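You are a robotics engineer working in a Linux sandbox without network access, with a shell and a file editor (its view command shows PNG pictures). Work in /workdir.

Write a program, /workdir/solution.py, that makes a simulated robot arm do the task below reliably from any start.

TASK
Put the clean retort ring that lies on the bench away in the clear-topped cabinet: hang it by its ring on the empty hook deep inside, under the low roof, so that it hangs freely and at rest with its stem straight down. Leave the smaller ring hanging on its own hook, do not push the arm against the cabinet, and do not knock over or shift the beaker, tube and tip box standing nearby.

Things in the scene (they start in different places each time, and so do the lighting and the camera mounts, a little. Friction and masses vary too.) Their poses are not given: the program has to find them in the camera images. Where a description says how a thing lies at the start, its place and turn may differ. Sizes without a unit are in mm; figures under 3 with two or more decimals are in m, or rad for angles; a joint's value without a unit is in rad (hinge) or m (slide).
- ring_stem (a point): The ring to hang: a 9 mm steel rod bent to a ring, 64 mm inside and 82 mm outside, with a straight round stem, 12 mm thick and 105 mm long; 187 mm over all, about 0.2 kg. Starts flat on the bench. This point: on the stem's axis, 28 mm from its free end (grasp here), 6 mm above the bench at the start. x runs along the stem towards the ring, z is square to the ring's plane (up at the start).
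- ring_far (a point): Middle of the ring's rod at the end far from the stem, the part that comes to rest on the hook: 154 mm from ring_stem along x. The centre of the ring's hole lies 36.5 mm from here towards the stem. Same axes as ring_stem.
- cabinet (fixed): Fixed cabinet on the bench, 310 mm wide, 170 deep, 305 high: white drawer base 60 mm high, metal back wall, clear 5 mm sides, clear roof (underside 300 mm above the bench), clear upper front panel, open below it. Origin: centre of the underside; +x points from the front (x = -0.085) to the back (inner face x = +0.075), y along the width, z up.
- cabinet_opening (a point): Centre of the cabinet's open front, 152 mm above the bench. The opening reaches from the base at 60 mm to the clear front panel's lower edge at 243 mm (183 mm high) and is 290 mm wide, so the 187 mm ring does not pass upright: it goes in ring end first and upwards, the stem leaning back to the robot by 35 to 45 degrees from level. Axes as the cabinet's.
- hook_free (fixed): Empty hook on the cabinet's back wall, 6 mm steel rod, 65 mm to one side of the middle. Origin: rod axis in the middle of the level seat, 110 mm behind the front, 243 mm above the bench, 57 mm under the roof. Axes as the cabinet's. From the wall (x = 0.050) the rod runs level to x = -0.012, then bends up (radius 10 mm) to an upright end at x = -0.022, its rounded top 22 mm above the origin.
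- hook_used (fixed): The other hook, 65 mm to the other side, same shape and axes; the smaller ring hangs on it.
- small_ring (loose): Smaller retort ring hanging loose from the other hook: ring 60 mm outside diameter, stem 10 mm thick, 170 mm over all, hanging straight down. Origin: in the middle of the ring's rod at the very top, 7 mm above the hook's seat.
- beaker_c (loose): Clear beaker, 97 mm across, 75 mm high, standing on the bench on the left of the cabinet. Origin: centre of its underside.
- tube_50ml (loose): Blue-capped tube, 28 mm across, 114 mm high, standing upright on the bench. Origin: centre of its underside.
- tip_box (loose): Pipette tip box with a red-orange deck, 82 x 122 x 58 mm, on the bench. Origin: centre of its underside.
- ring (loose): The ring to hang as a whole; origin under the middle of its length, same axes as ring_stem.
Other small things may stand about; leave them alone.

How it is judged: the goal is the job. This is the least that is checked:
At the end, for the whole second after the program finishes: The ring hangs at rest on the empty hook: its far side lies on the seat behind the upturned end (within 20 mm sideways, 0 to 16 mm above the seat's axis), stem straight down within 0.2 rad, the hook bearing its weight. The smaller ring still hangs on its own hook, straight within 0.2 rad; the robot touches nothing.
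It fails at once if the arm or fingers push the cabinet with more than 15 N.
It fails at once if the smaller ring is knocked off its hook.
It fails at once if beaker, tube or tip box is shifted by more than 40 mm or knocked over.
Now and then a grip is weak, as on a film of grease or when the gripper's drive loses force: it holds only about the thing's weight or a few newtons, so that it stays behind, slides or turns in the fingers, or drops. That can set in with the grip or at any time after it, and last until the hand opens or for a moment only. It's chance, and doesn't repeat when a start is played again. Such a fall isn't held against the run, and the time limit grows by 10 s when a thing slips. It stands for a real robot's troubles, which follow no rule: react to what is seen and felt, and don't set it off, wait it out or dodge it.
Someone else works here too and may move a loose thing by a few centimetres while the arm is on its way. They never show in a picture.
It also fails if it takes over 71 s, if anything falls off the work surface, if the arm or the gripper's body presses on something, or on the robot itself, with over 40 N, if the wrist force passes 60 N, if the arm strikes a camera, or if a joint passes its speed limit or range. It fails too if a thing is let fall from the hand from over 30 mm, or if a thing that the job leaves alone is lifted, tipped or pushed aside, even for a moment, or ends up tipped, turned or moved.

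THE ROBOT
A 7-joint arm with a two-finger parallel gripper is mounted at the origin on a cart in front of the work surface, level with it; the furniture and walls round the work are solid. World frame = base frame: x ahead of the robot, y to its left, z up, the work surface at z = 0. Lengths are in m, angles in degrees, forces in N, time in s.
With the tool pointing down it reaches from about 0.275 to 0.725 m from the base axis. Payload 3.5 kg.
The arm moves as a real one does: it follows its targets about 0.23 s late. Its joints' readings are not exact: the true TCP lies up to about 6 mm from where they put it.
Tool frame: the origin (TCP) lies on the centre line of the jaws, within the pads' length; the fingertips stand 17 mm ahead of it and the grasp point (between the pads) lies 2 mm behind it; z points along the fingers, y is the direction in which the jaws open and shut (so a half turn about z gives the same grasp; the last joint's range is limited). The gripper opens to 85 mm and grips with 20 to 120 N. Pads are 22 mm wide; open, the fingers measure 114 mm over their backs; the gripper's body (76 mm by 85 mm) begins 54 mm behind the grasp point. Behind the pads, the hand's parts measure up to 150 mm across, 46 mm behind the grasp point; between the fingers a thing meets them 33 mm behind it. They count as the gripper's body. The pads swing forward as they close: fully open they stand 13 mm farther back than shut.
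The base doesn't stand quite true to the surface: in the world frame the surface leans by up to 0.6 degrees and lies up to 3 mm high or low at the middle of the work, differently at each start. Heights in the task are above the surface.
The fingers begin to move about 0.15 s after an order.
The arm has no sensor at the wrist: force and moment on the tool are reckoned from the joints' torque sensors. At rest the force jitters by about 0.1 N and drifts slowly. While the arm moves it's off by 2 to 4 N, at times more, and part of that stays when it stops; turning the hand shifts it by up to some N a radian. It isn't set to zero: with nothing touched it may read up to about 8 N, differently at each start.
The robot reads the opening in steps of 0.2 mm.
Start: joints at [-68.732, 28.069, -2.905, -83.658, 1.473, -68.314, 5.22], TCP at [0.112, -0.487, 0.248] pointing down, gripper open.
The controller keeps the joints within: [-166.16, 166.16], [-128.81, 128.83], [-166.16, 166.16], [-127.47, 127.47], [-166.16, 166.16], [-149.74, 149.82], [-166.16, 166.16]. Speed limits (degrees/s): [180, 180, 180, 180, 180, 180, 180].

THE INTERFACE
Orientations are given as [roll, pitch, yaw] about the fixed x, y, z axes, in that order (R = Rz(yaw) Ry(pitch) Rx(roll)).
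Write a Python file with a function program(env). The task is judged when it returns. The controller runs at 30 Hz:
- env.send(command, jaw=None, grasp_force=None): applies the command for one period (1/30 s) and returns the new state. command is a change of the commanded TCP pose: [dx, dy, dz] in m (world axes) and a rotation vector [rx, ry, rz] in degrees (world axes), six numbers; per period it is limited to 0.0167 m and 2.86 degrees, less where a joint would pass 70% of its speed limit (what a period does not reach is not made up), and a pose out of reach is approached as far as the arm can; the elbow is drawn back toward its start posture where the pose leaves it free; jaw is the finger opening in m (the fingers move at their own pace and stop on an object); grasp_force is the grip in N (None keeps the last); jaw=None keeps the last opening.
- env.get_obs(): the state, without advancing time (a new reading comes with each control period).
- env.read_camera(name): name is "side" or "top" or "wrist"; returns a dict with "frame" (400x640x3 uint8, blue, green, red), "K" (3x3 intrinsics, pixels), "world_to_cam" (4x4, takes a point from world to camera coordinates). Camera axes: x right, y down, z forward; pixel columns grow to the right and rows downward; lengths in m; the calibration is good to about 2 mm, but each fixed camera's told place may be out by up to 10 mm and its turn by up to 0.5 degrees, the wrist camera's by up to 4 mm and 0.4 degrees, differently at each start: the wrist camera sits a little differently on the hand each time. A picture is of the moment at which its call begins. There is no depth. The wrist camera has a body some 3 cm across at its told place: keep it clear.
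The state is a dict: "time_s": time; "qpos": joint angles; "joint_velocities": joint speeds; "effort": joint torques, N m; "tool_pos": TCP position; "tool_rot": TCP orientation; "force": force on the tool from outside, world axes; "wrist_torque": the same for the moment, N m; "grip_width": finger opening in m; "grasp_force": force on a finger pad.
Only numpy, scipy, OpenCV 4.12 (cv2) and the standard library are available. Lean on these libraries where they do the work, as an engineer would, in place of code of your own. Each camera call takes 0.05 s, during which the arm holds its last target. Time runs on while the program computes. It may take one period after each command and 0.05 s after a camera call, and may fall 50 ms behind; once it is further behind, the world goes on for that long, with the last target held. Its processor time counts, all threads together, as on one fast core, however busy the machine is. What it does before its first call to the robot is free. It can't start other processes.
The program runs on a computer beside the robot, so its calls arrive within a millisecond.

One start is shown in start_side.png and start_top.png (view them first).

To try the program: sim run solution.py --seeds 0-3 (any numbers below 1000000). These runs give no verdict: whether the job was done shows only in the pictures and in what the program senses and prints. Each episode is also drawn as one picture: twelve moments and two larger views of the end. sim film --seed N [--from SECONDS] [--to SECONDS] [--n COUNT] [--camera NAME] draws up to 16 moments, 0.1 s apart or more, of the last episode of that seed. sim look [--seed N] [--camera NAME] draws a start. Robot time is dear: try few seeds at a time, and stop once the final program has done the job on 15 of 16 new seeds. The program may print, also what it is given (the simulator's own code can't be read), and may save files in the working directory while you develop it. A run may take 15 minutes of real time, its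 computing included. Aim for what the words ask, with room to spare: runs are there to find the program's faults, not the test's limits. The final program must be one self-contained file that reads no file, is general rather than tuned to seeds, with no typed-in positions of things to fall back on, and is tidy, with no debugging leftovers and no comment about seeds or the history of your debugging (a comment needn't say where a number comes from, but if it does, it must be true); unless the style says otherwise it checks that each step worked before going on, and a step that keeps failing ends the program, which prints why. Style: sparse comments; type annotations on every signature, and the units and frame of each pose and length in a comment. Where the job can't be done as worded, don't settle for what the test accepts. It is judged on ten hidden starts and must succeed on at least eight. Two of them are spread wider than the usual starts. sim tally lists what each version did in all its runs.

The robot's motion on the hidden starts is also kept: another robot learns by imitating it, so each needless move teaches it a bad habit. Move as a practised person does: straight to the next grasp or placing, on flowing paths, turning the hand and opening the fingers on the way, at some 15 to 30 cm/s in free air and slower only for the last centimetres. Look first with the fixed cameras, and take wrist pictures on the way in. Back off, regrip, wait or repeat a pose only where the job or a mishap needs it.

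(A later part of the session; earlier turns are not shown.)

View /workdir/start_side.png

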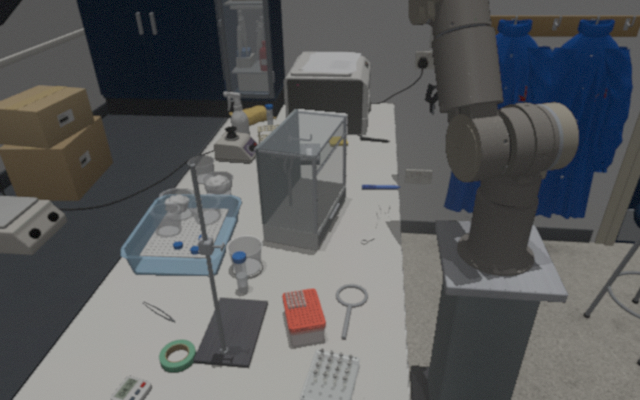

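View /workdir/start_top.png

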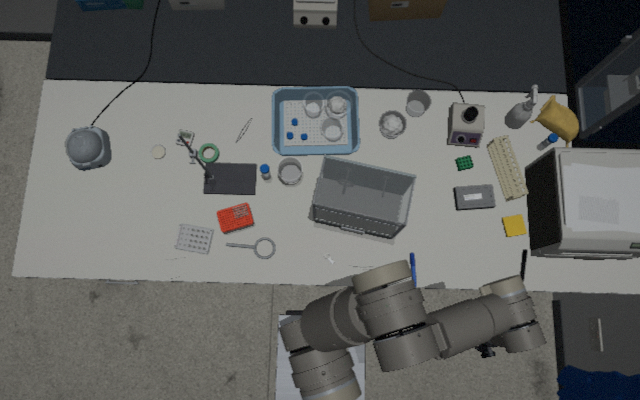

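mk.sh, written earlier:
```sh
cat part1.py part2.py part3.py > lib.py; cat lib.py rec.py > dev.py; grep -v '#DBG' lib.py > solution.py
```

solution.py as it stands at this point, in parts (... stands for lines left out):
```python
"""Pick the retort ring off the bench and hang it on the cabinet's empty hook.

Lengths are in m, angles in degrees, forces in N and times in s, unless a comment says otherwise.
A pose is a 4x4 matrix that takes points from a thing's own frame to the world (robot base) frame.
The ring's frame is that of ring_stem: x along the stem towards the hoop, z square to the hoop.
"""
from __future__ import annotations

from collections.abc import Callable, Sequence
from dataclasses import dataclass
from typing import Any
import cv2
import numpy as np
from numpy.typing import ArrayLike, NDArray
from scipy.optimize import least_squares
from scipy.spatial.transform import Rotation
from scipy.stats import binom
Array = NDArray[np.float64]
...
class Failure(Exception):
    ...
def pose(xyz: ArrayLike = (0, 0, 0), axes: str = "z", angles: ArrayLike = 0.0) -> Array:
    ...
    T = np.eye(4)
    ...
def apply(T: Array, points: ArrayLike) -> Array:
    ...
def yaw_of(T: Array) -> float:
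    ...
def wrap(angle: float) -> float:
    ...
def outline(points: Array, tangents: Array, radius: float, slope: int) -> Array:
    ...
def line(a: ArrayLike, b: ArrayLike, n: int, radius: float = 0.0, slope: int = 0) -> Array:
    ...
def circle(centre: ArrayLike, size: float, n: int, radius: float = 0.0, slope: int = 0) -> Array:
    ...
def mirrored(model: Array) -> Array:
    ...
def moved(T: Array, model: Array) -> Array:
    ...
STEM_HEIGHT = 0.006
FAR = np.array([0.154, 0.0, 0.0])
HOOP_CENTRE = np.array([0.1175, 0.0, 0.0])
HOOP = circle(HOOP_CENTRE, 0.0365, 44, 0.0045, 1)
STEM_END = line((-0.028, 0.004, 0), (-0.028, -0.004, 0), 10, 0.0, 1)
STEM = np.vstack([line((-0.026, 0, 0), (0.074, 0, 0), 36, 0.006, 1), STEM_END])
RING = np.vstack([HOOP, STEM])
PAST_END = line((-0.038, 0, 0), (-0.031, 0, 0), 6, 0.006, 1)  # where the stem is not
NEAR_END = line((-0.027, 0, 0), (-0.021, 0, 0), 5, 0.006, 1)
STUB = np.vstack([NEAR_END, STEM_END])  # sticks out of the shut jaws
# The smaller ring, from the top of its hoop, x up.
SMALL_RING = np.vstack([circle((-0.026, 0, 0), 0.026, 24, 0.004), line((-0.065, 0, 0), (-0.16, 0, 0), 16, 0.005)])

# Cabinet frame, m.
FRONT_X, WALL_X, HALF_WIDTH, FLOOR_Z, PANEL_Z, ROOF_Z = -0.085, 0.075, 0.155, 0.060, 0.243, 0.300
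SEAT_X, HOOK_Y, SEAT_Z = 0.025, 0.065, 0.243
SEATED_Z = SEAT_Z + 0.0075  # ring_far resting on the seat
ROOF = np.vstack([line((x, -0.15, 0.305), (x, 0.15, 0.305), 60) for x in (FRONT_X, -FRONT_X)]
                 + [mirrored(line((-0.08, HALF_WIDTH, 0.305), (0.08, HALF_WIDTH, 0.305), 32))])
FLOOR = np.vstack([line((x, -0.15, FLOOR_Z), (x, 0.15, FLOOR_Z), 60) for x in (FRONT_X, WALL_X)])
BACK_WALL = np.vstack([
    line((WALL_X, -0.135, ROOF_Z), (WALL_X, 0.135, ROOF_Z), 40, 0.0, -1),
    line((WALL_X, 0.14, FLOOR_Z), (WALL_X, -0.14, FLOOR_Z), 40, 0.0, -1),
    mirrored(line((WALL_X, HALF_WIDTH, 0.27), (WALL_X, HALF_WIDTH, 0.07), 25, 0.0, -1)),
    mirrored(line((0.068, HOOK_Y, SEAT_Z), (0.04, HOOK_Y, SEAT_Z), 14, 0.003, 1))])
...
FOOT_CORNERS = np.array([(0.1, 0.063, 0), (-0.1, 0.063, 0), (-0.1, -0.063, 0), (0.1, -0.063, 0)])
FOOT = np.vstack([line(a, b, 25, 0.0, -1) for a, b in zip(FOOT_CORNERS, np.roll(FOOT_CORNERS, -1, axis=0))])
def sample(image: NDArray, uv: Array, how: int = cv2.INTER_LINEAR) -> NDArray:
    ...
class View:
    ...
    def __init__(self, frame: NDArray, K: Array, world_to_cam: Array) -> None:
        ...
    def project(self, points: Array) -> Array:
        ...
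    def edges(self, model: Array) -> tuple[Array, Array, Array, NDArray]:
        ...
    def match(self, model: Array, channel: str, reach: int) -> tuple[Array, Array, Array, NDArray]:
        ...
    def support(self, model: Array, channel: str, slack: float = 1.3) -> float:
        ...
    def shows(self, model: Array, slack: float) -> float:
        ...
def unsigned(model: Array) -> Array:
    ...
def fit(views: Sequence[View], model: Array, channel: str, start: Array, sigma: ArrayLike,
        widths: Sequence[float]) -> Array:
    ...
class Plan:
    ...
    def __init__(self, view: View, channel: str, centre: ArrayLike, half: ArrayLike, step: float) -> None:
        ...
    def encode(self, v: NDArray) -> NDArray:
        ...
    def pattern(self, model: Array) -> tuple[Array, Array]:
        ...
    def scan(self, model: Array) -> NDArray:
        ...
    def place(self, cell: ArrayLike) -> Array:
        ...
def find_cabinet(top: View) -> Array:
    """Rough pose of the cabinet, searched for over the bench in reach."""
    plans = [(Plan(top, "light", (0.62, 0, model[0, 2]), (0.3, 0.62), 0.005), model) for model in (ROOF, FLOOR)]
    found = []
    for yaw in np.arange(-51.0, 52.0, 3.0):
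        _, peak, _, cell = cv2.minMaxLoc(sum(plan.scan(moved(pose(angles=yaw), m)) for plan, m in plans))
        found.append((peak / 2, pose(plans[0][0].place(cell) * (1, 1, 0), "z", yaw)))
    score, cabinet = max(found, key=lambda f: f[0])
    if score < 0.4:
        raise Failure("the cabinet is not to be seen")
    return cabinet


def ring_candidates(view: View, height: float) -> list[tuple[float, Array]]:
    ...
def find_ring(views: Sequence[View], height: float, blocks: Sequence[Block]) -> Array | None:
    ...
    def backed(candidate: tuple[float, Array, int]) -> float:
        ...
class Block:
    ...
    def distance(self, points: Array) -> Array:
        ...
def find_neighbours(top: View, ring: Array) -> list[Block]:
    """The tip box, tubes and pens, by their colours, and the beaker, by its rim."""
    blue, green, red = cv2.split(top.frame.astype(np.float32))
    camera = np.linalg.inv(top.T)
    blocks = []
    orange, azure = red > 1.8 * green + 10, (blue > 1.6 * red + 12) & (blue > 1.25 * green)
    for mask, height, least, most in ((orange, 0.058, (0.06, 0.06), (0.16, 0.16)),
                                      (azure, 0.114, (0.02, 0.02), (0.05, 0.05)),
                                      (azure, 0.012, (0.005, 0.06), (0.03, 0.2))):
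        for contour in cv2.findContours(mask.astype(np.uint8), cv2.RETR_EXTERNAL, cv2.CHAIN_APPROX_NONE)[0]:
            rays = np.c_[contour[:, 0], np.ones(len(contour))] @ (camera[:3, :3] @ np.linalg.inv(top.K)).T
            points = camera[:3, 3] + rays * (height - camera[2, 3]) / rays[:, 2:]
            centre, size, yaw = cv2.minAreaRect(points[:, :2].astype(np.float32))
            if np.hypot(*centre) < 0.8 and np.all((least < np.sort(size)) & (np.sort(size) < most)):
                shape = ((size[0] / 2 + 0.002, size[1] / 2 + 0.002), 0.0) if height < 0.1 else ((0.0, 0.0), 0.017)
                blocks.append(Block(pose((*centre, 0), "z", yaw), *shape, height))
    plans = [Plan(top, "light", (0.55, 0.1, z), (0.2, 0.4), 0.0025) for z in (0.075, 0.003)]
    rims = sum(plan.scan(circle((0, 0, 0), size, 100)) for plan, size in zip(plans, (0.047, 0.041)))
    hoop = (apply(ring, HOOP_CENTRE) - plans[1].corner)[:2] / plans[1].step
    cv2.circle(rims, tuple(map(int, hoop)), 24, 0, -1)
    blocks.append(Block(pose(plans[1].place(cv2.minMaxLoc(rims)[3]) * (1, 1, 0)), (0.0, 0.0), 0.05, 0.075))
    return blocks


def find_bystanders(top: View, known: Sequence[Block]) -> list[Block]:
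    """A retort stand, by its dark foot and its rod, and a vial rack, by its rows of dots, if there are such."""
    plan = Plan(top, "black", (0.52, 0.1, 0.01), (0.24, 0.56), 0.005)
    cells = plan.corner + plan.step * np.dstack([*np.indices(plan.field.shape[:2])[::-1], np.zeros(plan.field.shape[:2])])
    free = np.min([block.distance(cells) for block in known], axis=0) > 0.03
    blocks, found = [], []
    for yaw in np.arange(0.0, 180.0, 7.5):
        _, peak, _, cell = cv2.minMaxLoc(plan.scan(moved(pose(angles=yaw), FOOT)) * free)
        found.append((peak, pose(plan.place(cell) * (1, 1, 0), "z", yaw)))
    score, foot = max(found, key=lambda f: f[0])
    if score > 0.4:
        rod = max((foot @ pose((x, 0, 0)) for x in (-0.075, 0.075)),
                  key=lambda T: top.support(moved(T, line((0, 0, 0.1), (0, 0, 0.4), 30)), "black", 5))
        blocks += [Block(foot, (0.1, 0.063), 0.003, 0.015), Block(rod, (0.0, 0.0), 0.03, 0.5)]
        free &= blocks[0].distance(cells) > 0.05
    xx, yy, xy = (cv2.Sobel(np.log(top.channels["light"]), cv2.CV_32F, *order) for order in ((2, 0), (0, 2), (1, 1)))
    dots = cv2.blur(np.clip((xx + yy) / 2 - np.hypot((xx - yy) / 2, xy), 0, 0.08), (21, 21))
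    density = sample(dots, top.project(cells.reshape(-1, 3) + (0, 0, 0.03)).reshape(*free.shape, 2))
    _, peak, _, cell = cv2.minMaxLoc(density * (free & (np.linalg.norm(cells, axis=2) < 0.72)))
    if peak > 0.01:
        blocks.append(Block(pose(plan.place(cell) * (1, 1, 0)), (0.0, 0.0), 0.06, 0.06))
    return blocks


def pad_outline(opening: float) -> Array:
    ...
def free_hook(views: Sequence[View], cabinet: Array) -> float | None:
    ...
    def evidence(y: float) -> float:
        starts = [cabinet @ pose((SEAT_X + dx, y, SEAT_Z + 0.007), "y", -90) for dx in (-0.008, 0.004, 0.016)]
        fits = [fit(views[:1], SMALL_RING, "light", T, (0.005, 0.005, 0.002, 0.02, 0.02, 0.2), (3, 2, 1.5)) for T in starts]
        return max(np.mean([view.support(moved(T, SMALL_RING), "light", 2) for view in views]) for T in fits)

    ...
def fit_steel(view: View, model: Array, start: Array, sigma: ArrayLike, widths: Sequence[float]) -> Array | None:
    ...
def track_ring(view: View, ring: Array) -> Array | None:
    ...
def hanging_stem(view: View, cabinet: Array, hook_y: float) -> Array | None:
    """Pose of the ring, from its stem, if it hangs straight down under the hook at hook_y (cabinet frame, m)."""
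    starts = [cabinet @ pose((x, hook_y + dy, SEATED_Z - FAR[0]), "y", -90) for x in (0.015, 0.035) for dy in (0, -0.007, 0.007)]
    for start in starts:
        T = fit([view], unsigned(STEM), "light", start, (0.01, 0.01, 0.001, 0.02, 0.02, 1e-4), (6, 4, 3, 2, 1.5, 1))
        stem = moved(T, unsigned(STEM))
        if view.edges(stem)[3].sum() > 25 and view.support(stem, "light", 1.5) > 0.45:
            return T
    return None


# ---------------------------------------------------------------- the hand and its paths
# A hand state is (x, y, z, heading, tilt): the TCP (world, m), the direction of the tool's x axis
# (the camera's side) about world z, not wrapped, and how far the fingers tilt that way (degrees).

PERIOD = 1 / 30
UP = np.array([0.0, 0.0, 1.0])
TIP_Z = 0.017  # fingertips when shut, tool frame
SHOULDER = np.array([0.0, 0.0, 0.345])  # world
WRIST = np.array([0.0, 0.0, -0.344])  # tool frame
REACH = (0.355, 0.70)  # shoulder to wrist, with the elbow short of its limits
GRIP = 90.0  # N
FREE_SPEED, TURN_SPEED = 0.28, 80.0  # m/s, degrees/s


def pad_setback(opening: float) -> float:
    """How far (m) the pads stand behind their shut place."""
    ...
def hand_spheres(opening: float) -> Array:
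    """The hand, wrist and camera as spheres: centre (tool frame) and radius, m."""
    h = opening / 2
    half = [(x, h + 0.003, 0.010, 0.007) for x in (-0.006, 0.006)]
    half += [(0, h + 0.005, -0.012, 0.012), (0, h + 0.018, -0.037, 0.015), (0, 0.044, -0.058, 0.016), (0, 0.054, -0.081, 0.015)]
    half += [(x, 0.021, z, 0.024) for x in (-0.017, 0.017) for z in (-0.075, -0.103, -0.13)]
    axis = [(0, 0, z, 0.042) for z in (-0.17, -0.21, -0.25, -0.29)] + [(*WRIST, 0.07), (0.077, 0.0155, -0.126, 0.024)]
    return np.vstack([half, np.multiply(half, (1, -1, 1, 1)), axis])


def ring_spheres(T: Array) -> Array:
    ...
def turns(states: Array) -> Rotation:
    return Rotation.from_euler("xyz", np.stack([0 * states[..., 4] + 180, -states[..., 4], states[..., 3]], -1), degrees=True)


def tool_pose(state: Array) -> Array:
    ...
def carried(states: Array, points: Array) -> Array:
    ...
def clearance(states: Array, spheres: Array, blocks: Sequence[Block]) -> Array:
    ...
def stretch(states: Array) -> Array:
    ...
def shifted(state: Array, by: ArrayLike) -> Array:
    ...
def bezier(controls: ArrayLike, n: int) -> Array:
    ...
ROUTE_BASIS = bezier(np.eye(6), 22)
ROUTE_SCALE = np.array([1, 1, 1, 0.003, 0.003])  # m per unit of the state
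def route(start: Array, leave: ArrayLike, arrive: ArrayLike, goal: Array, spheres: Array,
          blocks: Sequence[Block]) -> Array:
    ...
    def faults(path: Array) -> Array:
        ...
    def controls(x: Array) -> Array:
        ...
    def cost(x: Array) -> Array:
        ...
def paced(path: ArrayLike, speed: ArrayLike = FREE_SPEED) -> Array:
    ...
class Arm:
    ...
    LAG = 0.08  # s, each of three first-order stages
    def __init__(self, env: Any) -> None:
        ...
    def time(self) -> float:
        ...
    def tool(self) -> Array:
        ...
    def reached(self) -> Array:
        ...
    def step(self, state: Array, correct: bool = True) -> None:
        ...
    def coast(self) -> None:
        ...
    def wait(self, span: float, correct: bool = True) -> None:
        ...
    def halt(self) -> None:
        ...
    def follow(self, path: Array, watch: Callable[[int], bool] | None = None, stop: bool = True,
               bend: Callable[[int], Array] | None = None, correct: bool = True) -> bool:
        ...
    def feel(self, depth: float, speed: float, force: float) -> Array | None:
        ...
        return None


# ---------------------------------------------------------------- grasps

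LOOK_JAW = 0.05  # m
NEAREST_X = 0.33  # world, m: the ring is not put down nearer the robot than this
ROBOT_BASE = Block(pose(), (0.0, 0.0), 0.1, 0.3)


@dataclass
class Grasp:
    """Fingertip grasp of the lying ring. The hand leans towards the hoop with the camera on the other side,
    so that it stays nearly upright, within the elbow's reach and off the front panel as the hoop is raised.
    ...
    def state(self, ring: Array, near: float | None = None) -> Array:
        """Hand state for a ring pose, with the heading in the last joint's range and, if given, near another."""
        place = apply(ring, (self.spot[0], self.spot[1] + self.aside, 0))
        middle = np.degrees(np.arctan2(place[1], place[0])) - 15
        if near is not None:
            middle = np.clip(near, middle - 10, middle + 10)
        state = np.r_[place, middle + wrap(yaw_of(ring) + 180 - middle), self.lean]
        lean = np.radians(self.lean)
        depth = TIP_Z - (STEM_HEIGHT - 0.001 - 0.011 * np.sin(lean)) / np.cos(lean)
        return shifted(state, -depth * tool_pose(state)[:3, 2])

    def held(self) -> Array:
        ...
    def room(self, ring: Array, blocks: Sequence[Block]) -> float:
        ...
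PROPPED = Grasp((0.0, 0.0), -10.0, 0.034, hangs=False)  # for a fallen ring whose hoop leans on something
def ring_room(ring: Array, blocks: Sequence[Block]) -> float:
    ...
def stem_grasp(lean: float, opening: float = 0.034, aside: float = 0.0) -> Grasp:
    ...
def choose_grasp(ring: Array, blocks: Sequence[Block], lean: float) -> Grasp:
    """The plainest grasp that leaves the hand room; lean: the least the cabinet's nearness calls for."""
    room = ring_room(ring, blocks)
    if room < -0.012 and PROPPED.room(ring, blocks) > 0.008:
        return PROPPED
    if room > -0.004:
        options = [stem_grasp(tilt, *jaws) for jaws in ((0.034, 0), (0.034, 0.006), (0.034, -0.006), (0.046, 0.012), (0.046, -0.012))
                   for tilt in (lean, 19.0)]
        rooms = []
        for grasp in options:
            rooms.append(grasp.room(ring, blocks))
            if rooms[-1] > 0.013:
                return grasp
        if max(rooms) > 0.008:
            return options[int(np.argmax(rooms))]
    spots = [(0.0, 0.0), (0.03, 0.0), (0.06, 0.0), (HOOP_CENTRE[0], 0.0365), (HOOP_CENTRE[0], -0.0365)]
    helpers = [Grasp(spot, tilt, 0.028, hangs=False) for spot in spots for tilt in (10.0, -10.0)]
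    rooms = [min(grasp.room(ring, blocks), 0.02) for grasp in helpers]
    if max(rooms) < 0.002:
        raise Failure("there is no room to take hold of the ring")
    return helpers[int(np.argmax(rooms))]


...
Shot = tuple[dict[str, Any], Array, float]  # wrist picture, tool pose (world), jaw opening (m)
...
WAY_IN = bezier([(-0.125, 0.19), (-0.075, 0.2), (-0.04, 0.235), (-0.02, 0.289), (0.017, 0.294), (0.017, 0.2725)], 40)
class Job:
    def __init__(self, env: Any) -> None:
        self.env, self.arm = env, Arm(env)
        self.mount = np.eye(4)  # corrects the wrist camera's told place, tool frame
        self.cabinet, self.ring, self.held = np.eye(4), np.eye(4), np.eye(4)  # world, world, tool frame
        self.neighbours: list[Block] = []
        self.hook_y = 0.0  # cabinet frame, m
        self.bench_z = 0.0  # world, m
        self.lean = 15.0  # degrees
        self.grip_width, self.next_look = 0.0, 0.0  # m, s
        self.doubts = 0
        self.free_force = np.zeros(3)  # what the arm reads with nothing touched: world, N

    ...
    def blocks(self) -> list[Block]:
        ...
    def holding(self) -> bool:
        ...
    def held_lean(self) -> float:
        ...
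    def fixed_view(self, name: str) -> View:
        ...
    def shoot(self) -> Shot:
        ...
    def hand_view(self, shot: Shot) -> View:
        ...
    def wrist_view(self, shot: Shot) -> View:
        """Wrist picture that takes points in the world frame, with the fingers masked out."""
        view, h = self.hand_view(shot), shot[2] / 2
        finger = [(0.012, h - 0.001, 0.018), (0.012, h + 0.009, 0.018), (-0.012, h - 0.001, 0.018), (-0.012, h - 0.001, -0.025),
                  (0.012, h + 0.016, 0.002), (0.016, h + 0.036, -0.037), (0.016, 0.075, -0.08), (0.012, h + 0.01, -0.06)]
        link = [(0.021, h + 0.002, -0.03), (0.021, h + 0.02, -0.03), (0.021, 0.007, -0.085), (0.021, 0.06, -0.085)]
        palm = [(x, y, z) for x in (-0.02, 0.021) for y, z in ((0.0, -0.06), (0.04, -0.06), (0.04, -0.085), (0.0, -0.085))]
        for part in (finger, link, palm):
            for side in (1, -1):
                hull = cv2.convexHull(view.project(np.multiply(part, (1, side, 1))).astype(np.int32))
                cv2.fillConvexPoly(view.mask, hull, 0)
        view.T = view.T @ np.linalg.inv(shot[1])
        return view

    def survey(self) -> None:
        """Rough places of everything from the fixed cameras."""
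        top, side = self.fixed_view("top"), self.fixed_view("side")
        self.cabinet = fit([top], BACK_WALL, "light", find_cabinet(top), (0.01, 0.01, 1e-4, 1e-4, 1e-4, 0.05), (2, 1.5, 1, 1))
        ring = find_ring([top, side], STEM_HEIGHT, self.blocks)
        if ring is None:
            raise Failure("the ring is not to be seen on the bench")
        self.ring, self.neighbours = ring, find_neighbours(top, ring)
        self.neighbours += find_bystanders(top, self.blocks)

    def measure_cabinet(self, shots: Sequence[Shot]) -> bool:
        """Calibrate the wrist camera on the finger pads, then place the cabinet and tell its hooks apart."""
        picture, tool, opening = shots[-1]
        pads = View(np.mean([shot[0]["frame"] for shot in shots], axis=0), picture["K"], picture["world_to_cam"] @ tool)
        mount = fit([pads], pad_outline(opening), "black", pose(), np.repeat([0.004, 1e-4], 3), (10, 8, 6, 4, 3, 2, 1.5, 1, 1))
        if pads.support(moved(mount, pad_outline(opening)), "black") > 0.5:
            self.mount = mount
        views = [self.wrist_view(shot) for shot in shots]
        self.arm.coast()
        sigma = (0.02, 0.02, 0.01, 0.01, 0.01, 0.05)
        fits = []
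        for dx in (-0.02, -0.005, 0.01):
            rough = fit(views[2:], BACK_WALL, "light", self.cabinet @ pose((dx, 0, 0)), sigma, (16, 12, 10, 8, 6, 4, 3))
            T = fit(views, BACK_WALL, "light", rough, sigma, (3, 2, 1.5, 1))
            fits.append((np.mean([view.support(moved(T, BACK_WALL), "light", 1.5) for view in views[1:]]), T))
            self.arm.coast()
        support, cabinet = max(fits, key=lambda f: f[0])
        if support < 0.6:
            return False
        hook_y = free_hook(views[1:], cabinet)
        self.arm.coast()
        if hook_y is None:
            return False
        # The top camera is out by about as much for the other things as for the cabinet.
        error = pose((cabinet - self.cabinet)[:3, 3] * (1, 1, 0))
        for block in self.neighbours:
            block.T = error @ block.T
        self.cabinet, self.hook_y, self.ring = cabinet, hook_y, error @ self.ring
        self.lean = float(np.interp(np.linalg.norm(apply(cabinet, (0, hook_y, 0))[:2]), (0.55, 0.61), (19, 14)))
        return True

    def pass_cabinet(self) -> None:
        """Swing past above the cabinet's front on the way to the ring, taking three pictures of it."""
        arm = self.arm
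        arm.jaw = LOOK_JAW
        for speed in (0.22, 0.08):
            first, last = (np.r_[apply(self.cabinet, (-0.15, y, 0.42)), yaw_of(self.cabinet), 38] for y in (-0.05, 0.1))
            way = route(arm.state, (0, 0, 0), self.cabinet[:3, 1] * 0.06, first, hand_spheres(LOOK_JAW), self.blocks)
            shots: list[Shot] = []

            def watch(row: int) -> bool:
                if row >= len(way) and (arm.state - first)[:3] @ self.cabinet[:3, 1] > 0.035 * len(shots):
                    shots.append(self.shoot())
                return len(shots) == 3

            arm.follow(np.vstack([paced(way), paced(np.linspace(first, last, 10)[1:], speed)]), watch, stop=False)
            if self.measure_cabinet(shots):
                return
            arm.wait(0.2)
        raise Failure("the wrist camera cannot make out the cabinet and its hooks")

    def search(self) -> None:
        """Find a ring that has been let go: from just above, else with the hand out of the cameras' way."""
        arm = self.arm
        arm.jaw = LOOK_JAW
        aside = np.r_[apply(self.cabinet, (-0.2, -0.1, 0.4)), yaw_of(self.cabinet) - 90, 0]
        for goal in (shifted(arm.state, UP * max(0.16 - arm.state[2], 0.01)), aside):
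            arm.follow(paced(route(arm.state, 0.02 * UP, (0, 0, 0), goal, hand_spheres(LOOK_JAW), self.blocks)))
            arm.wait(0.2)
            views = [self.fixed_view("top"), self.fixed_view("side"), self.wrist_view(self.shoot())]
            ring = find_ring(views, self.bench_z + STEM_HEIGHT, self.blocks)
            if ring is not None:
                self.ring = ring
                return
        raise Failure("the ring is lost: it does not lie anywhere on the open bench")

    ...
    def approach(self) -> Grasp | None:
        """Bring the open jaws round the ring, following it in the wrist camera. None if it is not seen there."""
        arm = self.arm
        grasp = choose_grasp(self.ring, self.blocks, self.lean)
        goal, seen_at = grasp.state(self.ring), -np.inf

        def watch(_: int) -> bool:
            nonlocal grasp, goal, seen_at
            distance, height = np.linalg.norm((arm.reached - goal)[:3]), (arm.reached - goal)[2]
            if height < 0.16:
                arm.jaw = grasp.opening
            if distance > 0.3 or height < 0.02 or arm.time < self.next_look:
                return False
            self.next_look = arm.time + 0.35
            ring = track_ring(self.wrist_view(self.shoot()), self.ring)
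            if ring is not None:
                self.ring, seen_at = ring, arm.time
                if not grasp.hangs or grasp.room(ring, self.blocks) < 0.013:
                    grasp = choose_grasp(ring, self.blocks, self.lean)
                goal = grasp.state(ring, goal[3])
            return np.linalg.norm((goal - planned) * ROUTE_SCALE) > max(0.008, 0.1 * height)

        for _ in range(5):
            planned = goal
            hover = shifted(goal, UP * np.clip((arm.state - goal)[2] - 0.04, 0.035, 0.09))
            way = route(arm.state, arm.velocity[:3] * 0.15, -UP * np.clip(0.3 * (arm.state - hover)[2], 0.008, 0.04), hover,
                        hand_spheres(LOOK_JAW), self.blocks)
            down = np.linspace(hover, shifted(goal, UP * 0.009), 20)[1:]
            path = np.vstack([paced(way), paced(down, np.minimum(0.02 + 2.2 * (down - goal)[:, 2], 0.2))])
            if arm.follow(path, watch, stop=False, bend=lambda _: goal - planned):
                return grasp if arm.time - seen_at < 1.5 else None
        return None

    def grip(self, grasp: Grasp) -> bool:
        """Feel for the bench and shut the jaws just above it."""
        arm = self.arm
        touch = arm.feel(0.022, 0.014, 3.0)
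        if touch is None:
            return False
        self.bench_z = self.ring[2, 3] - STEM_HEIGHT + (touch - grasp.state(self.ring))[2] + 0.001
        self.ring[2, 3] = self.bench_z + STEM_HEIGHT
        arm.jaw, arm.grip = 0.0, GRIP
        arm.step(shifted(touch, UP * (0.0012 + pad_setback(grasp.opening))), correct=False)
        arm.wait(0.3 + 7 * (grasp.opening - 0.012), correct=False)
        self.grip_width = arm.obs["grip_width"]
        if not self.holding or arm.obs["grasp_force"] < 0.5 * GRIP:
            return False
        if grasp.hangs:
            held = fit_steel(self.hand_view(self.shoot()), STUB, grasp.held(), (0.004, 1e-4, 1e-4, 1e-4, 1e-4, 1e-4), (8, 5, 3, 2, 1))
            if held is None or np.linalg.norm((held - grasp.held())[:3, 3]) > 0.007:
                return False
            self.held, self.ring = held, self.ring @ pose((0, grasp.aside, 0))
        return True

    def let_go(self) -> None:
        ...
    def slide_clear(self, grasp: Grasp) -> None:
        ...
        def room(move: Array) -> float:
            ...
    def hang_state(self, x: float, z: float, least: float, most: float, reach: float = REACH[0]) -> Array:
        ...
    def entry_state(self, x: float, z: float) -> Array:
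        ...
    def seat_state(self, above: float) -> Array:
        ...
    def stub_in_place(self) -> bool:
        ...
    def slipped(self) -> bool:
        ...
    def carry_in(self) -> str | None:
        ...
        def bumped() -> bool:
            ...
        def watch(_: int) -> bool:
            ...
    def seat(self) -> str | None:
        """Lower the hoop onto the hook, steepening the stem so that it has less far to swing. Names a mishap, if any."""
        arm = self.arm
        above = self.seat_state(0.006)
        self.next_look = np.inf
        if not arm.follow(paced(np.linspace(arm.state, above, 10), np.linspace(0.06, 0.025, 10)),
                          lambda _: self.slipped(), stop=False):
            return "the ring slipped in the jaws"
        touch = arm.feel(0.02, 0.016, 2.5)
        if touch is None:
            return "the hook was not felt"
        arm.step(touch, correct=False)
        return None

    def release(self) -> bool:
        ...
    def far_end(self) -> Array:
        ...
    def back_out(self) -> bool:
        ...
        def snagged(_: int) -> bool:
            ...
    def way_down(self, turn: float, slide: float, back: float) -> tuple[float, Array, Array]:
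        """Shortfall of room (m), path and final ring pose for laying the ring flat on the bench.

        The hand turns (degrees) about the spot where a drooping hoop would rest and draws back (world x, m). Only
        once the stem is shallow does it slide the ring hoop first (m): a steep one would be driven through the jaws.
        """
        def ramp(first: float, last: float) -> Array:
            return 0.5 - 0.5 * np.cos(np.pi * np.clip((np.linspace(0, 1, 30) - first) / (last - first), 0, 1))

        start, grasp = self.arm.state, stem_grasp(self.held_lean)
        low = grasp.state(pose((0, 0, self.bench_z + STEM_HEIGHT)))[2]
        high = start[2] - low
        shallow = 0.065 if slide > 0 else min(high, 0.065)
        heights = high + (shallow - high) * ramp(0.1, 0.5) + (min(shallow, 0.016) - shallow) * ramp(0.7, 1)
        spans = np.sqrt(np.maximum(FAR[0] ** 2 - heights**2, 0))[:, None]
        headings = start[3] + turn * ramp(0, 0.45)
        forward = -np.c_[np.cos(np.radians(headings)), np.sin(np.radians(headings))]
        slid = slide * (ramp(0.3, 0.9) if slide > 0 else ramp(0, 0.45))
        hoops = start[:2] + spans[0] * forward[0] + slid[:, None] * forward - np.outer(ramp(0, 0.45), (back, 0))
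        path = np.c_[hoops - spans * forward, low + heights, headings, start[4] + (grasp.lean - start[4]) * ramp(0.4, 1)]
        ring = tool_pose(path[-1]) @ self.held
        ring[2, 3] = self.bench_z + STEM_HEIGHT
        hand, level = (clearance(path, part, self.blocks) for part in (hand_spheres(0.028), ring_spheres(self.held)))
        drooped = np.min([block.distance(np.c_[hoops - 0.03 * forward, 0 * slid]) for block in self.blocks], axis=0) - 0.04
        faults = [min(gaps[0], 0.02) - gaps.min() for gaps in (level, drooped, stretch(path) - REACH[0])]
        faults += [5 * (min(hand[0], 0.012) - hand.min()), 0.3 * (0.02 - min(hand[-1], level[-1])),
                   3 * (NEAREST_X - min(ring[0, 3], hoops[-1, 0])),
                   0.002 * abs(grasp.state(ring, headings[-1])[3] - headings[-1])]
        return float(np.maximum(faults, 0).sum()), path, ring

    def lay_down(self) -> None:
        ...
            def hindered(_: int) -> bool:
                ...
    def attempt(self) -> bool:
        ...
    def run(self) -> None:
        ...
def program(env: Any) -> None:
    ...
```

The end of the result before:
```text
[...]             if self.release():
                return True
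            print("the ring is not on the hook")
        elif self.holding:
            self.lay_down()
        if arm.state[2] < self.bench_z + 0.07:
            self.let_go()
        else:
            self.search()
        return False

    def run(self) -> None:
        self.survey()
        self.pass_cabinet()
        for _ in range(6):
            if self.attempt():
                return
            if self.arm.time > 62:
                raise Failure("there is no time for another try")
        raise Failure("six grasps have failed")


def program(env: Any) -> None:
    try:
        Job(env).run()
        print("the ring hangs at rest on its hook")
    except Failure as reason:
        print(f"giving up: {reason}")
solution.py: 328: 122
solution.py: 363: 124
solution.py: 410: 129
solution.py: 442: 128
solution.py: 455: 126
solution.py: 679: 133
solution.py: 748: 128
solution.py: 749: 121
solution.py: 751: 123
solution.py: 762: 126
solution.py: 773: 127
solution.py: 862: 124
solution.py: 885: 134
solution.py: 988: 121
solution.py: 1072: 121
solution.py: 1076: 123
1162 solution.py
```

```bash
cd /workdir && python3 - <<'E'
def sub(f,pairs):
    s=open(f).read()
    for a,b in pairs:
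        assert a in s,a
        s=s.replace(a,b)
    open(f,'w').write(s)
sub('part3.py',[
("goal, seen_at = grasp.state(self.ring), -np.inf","goal, looked_at, seen_at = grasp.state(self.ring), -np.inf, -np.inf"),
("nonlocal grasp, goal, seen_at","nonlocal grasp, goal, looked_at, seen_at"),
("height < 0.02 or arm.time < self.next_look:","height < 0.02 or arm.time < looked_at + 0.35:"),
("            self.next_look = arm.time + 0.35\n","            looked_at = arm.time\n"),
('''        options = [stem_grasp(tilt, *jaws) for jaws in ((0.034, 0), (0.034, 0.006), (0.034, -0.006), (0.046, 0.012), (0.046, -0.012))
                   for tilt in (lean, 19.0)]
''','''        jaws = ((0.034, 0.0), (0.034, 0.006), (0.034, -0.006), (0.046, 0.012), (0.046, -0.012))  # opening, aside: m
        options = [stem_grasp(tilt, opening, aside) for opening, aside in jaws for tilt in (lean, 19.0)]
'''),
('''        finger = [(0.012, h - 0.001, 0.018), (0.012, h + 0.009, 0.018), (-0.012, h - 0.001, 0.018), (-0.012, h - 0.001, -0.025),
                  (0.012, h + 0.016, 0.002), (0.016, h + 0.036, -0.037), (0.016, 0.075, -0.08), (0.012, h + 0.01, -0.06)]
''','''        # Corners of one side's parts: tool frame, m.
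        finger = [(0.012, h - 0.001, 0.018), (0.012, h + 0.009, 0.018), (-0.012, h - 0.001, 0.018),
                  (-0.012, h - 0.001, -0.025), (0.012, h + 0.016, 0.002), (0.016, h + 0.036, -0.037),
                  (0.016, 0.075, -0.08), (0.012, h + 0.01, -0.06)]
'''),
("[(x, y, z) for x in (-0.02, 0.021) for y, z in ((0.0, -0.06), (0.04, -0.06), (0.04, -0.085), (0.0, -0.085))]","[(x, y, z) for x in (-0.02, 0.021) for y in (0.0, 0.04) for z in (-0.06, -0.085)]"),
('''        self.cabinet = fit([top], BACK_WALL, "light", find_cabinet(top), (0.01, 0.01, 1e-4, 1e-4, 1e-4, 0.05), (2, 1.5, 1, 1))
''','''        self.cabinet = find_cabinet(top)
'''),
('''        pads = View(np.mean([shot[0]["frame"] for shot in shots], axis=0), picture["K"], picture["world_to_cam"] @ tool)
        mount = fit([pads], pad_outline(opening), "black", pose(), np.repeat([0.004, 1e-4], 3), (10, 8, 6, 4, 3, 2, 1.5, 1, 1))
        if pads.support(moved(mount, pad_outline(opening)), "black") > 0.5:
''','''        blend = View(np.mean([shot[0]["frame"] for shot in shots], 0), picture["K"], picture["world_to_cam"] @ tool)
        pads = pad_outline(opening)
        mount = fit([blend], pads, "black", pose(), np.repeat([0.004, 1e-4], 3), (10, 8, 6, 4, 3, 2, 1.5, 1, 1))
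        if blend.support(moved(mount, pads), "black") > 0.5:
'''),
('''            first, last = (np.r_[apply(self.cabinet, (-0.15, y, 0.42)), yaw_of(self.cabinet), 38] for y in (-0.05, 0.1))
''','''            ends = apply(self.cabinet, [(-0.15, -0.05, 0.42), (-0.15, 0.1, 0.42)])  # TCP: cabinet frame to world, m
            first, last = (np.r_[end, yaw_of(self.cabinet), 38] for end in ends)
'''),
('''            way = route(arm.state, arm.velocity[:3] * 0.15, -UP * np.clip(0.3 * (arm.state - hover)[2], 0.008, 0.04), hover,
                        hand_spheres(LOOK_JAW), self.blocks)
''','''            arrive = -UP * np.clip(0.3 * (arm.state - hover)[2], 0.008, 0.04)
            way = route(arm.state, arm.velocity[:3] * 0.15, arrive, hover, hand_spheres(LOOK_JAW), self.blocks)
'''),
('''            held = fit_steel(self.hand_view(self.shoot()), STUB, grasp.held(), (0.004, 1e-4, 1e-4, 1e-4, 1e-4, 1e-4), (8, 5, 3, 2, 1))
''','''            lengthwise = np.r_[0.004, np.full(5, 1e-4)]
            held = fit_steel(self.hand_view(self.shoot()), STUB, grasp.held(), lengthwise, (8, 5, 3, 2, 1))
'''),
('''            if held is None or np.linalg.norm((held - grasp.held())[:3, 3]) > 0.007:
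                return False
            self.held, self.ring = held, self.ring @ pose((0, grasp.aside, 0))
        return True
''','''            self.held = grasp.held() if held is None else held
            return self.stub_in_place() if held is None else np.linalg.norm((held - grasp.held())[:3, 3]) < 0.007
        return True
'''),
("Lower the hoop onto the hook, steepening the stem so that it has less far to swing. Names a mishap, if any.","Lower the hoop onto the hook, steepening the stem so that it swings less. Names a mishap, if any."),
('''        path = np.c_[hoops - spans * forward, low + heights, headings, start[4] + (grasp.lean - start[4]) * ramp(0.4, 1)]
''','''        tilts = start[4] + (grasp.lean - start[4]) * ramp(0.4, 1)
        path = np.c_[hoops - spans * forward, low + heights, headings, tilts]
'''),
('''        drooped = np.min([block.distance(np.c_[hoops - 0.03 * forward, 0 * slid]) for block in self.blocks], axis=0) - 0.04
''','''        resting = np.c_[hoops - 0.03 * forward, 0 * slid]
        drooped = np.min([block.distance(resting) for block in self.blocks], axis=0) - 0.04
'''),
('''        self.grip_width, self.next_look = 0.0, 0.0  # m, s
        self.doubts = 0
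''','''        self.grip_width = 0.0  # m
        self.next_look, self.doubts = 0.0, 0  # s; pictures in a row without the stem's end
'''),
("ROBOT_BASE = Block(pose(), (0.0, 0.0), 0.1, 0.3)","ROBOT_BASE = Block(pose(), (0.0, 0.0), 0.1, 0.3)  # world, m"),
("with the heading in the last joint's range and, if given, near another.","with the heading in the last joint's range and, if given, near another."),
('''"""The plainest grasp that leaves the hand room; lean: the least the cabinet's nearness calls for."""''','''"""The plainest grasp that leaves the hand room; lean: the least (degrees) the cabinet's nearness calls for."""'''),
('''        aside = np.r_[apply(self.cabinet, (-0.2, -0.1, 0.4)), yaw_of(self.cabinet) - 90, 0]''','''        aside = np.r_[apply(self.cabinet, (-0.2, -0.1, 0.4)), yaw_of(self.cabinet) - 90, 0]  # from the cabinet frame, m'''),
('''(HOOP_CENTRE[0], 0.0365), (HOOP_CENTRE[0], -0.0365)]''','''(0.1175, 0.0365), (0.1175, -0.0365)]  # ring frame, m'''),
])
sub('part1.py',[
('''        raise Failure("the cabinet is not to be seen")
    return cabinet''','''        raise Failure("the cabinet is not to be seen")
    return fit([top], BACK_WALL, "light", cabinet, (0.01, 0.01, 1e-4, 1e-4, 1e-4, 0.05), (2, 1.5, 1, 1))'''),
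('''    cells = plan.corner + plan.step * np.dstack([*np.indices(plan.field.shape[:2])[::-1], np.zeros(plan.field.shape[:2])])
''','''    rows, columns = np.indices(plan.field.shape[:2])
    cells = plan.corner + plan.step * np.dstack([columns, rows, 0 * rows])  # world, m
'''),
('''    orange, azure = red > 1.8 * green + 10, (blue > 1.6 * red + 12) & (blue > 1.25 * green)
''','''    orange, azure = red > 1.8 * green + 10, (blue > 1.6 * red + 12) & (blue > 1.25 * green)
    # Per kind: its colour, its height, and its least and greatest width and length, m.
'''),
("A pose is a 4x4 matrix that takes points from a thing's own frame to the world (robot base) frame.","A pose is a 4x4 matrix that takes points from a thing's own frame to the world (robot base) frame,\nunless a comment names another."),
])
sub('part2.py',[
('''        fits = [fit(views[:1], SMALL_RING, "light", T, (0.005, 0.005, 0.002, 0.02, 0.02, 0.2), (3, 2, 1.5)) for T in starts]
''','''        sigma = (0.005, 0.005, 0.002, 0.02, 0.02, 0.2)
        fits = [fit(views[:1], SMALL_RING, "light", T, sigma, (3, 2, 1.5)) for T in starts]
'''),
('''    starts = [cabinet @ pose((x, hook_y + dy, SEATED_Z - FAR[0]), "y", -90) for x in (0.015, 0.035) for dy in (0, -0.007, 0.007)]
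''','''    starts = [cabinet @ pose((x, hook_y + dy, SEATED_Z - FAR[0]), "y", -90)
              for x in (0.015, 0.035) for dy in (0, -0.007, 0.007)]
'''),
('''    half += [(0, h + 0.005, -0.012, 0.012), (0, h + 0.018, -0.037, 0.015), (0, 0.044, -0.058, 0.016), (0, 0.054, -0.081, 0.015)]
''','''    half += [(0, h + 0.005, -0.012, 0.012), (0, h + 0.018, -0.037, 0.015)]
    half += [(0, 0.044, -0.058, 0.016), (0, 0.054, -0.081, 0.015)]
'''),
('''    return Rotation.from_euler("xyz", np.stack([0 * states[..., 4] + 180, -states[..., 4], states[..., 3]], -1), degrees=True)
''','''    heading, tilt = states[..., 3], states[..., 4]
    return Rotation.from_euler("xyz", np.stack([np.full_like(tilt, 180), -tilt, heading], -1), degrees=True)
'''),
("TIP_Z = 0.017  # fingertips when shut, tool frame","TIP_Z = 0.017  # fingertips when shut: tool frame, m"),
("0.345])  # world","0.345])  # world, m"),("-0.344])  # tool frame","-0.344])  # tool frame, m"),
("# shoulder to wrist, with","# m from shoulder to wrist, with"),
])
E
sh mk.sh; awk 'length>120{print FILENAME": "FNR": "length}' solution.py; python3 -m pyflakes solution.py; python3 - <<'E'
import ast,re
src=open('/workdir/solution.py').read();t=ast.parse(src)
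for n in ast.walk(t):
    if isinstance(n,ast.FunctionDef):
        if n.returns is None or any(a.annotation is None and a.arg!='self' for a in n.args.args):print('unannotated',n.name)
        if len(re.findall(r'\b'+n.name+r'\b',src))<2:print('unused',n.name)
for n in set(re.findall(r'\b[A-Z][A-Z_]{2,}\b',src)):
    if len(re.findall(r'\b'+n+r'\b',src))<2:print('once',n)
E
grep -n "print(" solution.py; sim run solution.py --seeds 1001-1004
```

```text
unused program
once BORDER_CONSTANT
once TM_CCORR
once PANEL_Z
once RETR_EXTERNAL
once WARP_INVERSE_MAP
once CHAIN_APPROX_NONE
1130:            print("the ring is not where it was seen")
1136:                print("no good hold of the ring")
1146:            print(f"{mishap} at {arm.time:.1f} s")
1150:            print("the ring is not on the hook")
1173:        print("the ring hangs at rest on its hook")
1175:        print(f"giving up: {reason}")
seed 1001: ran (22.31 s, 0.51 s of it while the program computed)
  peaks (forces smoothed over 0.04 s; joint_speed as a share of its limit): {'wrist_N': 17.69, 'joint_speed': 0.7}; upsets: ['ring was moved 31 mm at 4.4 s']
  printed:
    the ring hangs at rest on its hook
seed 1002: ran (22.94 s, 0.56 s of it while the program computed)
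  peaks (forces smoothed over 0.04 s; joint_speed as a share of its limit): {'wrist_N': 18.2, 'joint_speed': 0.52}
  printed:
    the ring hangs at rest on its hook
seed 1003: ran (21.03 s, 0.52 s of it while the program computed)
  peaks (forces smoothed over 0.04 s; joint_speed as a share of its limit): {'wrist_N': 22.92, 'joint_speed': 0.44}; upsets: ['ring was moved 34 mm at 3.9 s']
  printed:
    the ring hangs at rest on its hook
seed 1004: ran (21.38 s, 0.58 s of it while the program computed)
  peaks (forces smoothed over 0.04 s; joint_speed as a share of its limit): {'wrist_N': 20.56, 'joint_speed': 0.7}; upsets: ['ring was moved 32 mm at 4.7 s']
  printed:
    the ring hangs at rest on its hook
seed 1001 drawn, picture: /workdir/pics/film_37_1001.png
seed 1002 drawn, picture: /workdir/pics/film_37_1002.png
seed 1003 drawn, picture: /workdir/pics/film_37_1003.png
seed 1004 drawn, picture: /workdir/pics/film_37_1004.png
4 run
```

View /workdir/pics/film_37_1003.png

```bash
cd /workdir && sed -i 's/FLOOR_Z, PANEL_Z, ROOF_Z = -0.085, 0.075, 0.155, 0.060, 0.243, 0.300/FLOOR_Z, ROOF_Z = -0.085, 0.075, 0.155, 0.060, 0.300/' part1.py && sh mk.sh && sed -n 1,470p solution.py | grep -nE "^def |^class |^    def |#" | head -120
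```

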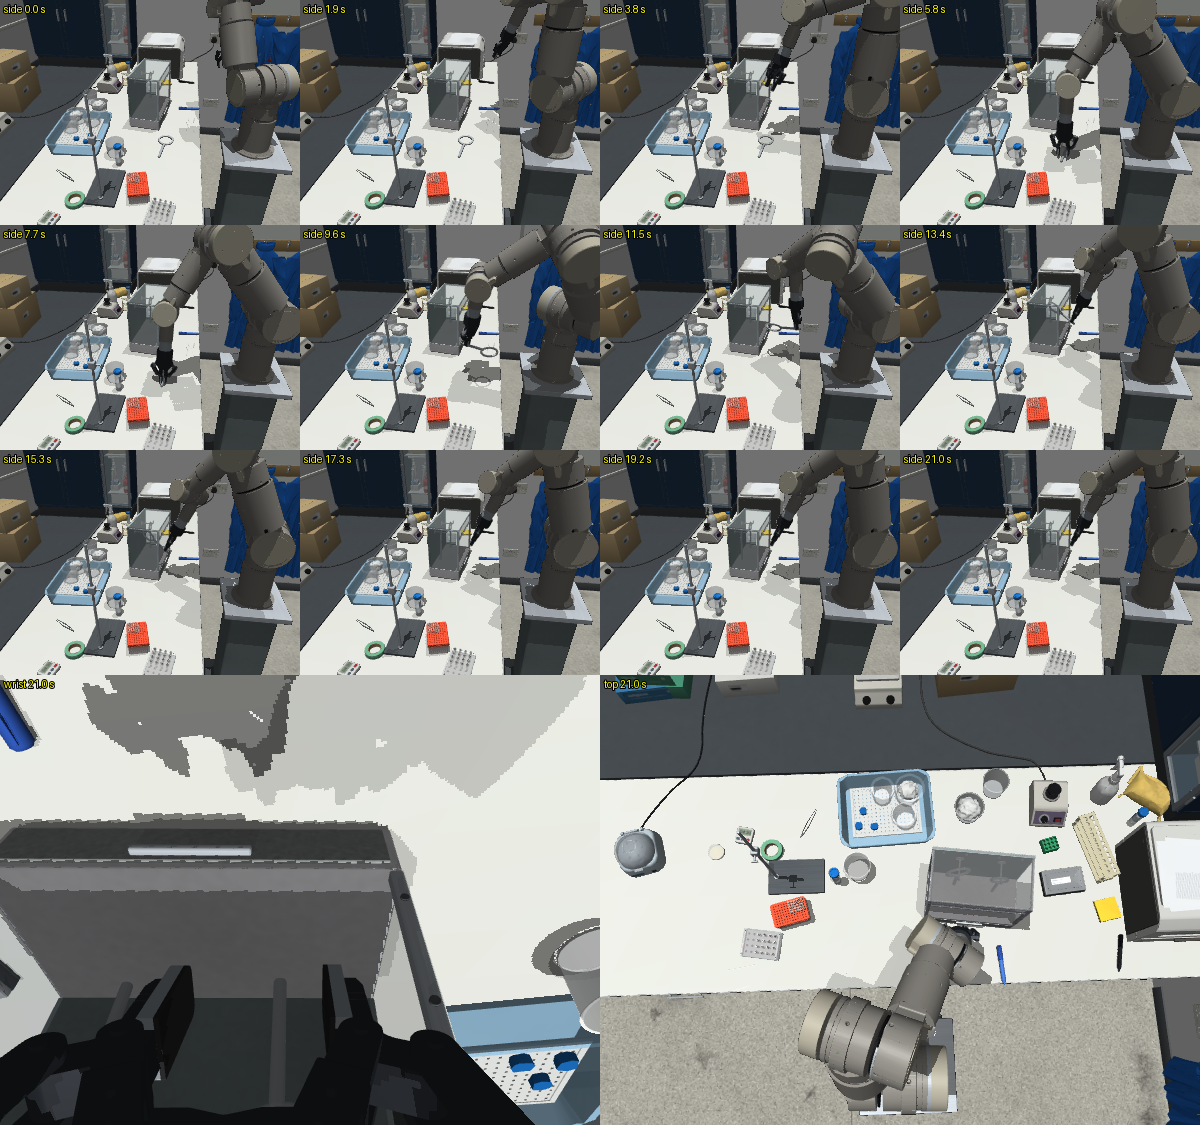

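```text
25:class Failure(Exception):
29:# ---------------------------------------------------------------- geometry
31:def pose(xyz: ArrayLike = (0, 0, 0), axes: str = "z", angles: ArrayLike = 0.0) -> Array:
39:def apply(T: Array, points: ArrayLike) -> Array:
43:def yaw_of(T: Array) -> float:
47:def wrap(angle: float) -> float:
51:# An edge model has one row per outline sample: point (m), tangent, signed rod radius (m) and the
52:# sign of the image's slope across the edge (0: either).
53:def outline(points: Array, tangents: Array, radius: float, slope: int) -> Array:
58:def line(a: ArrayLike, b: ArrayLike, n: int, radius: float = 0.0, slope: int = 0) -> Array:
63:def circle(centre: ArrayLike, size: float, n: int, radius: float = 0.0, slope: int = 0) -> Array:
69:def mirrored(model: Array) -> Array:
74:def moved(T: Array, model: Array) -> Array:
78:# Ring frame, m.
86:PAST_END = line((-0.038, 0, 0), (-0.031, 0, 0), 6, 0.006, 1)  # where the stem is not
88:STUB = np.vstack([NEAR_END, STEM_END])  # sticks out of the shut jaws
89:# The smaller ring, from the top of its hoop, x up.
92:# Cabinet frame, m.
95:SEATED_Z = SEAT_Z + 0.0075  # ring_far resting on the seat
105:# The dark foot of a retort stand, about its centre, m.
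110:# ---------------------------------------------------------------- vision
112:def sample(image: NDArray, uv: Array, how: int = cv2.INTER_LINEAR) -> NDArray:
116:class View:
121:    def __init__(self, frame: NDArray, K: Array, world_to_cam: Array) -> None:
129:    def project(self, points: Array) -> Array:
134:    def edges(self, model: Array) -> tuple[Array, Array, Array, NDArray]:
147:    def match(self, model: Array, channel: str, reach: int) -> tuple[Array, Array, Array, NDArray]:
160:    def support(self, model: Array, channel: str, slack: float = 1.3) -> float:
165:    def shows(self, model: Array, slack: float) -> float:
170:def unsigned(model: Array) -> Array:
174:def fit(views: Sequence[View], model: Array, channel: str, start: Array, sigma: ArrayLike,
198:class Plan:
201:    def __init__(self, view: View, channel: str, centre: ArrayLike, half: ArrayLike, step: float) -> None:
212:    def encode(self, v: NDArray) -> NDArray:
216:    def pattern(self, model: Array) -> tuple[Array, Array]:
222:    def scan(self, model: Array) -> NDArray:
232:    def place(self, cell: ArrayLike) -> Array:
237:def find_cabinet(top: View) -> Array:
250:def ring_candidates(view: View, height: float) -> list[tuple[float, Array]]:
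269:def find_ring(views: Sequence[View], height: float, blocks: Sequence[Block]) -> Array | None:
274:    def backed(candidate: tuple[float, Array, int]) -> float:
286:class Block:
293:    def distance(self, points: Array) -> Array:
302:def find_neighbours(top: View, ring: Array) -> list[Block]:
308:    # Per kind: its colour, its height, and its least and greatest width and length, m.
327:def find_bystanders(top: View, known: Sequence[Block]) -> list[Block]:
331:    cells = plan.corner + plan.step * np.dstack([columns, rows, 0 * rows])  # world, m
352:def pad_outline(opening: float) -> Array:
362:def free_hook(views: Sequence[View], cabinet: Array) -> float | None:
364:    def evidence(y: float) -> float:
376:def fit_steel(view: View, model: Array, start: Array, sigma: ArrayLike, widths: Sequence[float]) -> Array | None:
385:def track_ring(view: View, ring: Array) -> Array | None:
404:        # The sides of the stem do not fix its place lengthwise, and a shadow across it is not its end.
412:def hanging_stem(view: View, cabinet: Array, hook_y: float) -> Array | None:
424:# ---------------------------------------------------------------- the hand and its paths
425:# A hand state is (x, y, z, heading, tilt): the TCP (world, m), the direction of the tool's x axis
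426:# (the camera's side) about world z, not wrapped, and how far the fingers tilt that way (degrees).
430:TIP_Z = 0.017  # fingertips when shut: tool frame, m
431:SHOULDER = np.array([0.0, 0.0, 0.345])  # world, m
432:WRIST = np.array([0.0, 0.0, -0.344])  # tool frame, m
433:REACH = (0.355, 0.70)  # m from shoulder to wrist, with the elbow short of its limits
434:GRIP = 90.0  # N
435:FREE_SPEED, TURN_SPEED = 0.28, 80.0  # m/s, degrees/s
438:def pad_setback(opening: float) -> float:
443:def hand_spheres(opening: float) -> Array:
454:def ring_spheres(T: Array) -> Array:
460:def turns(states: Array) -> Rotation:
465:def tool_pose(state: Array) -> Array:
469:def carried(states: Array, points: Array) -> Array:
```

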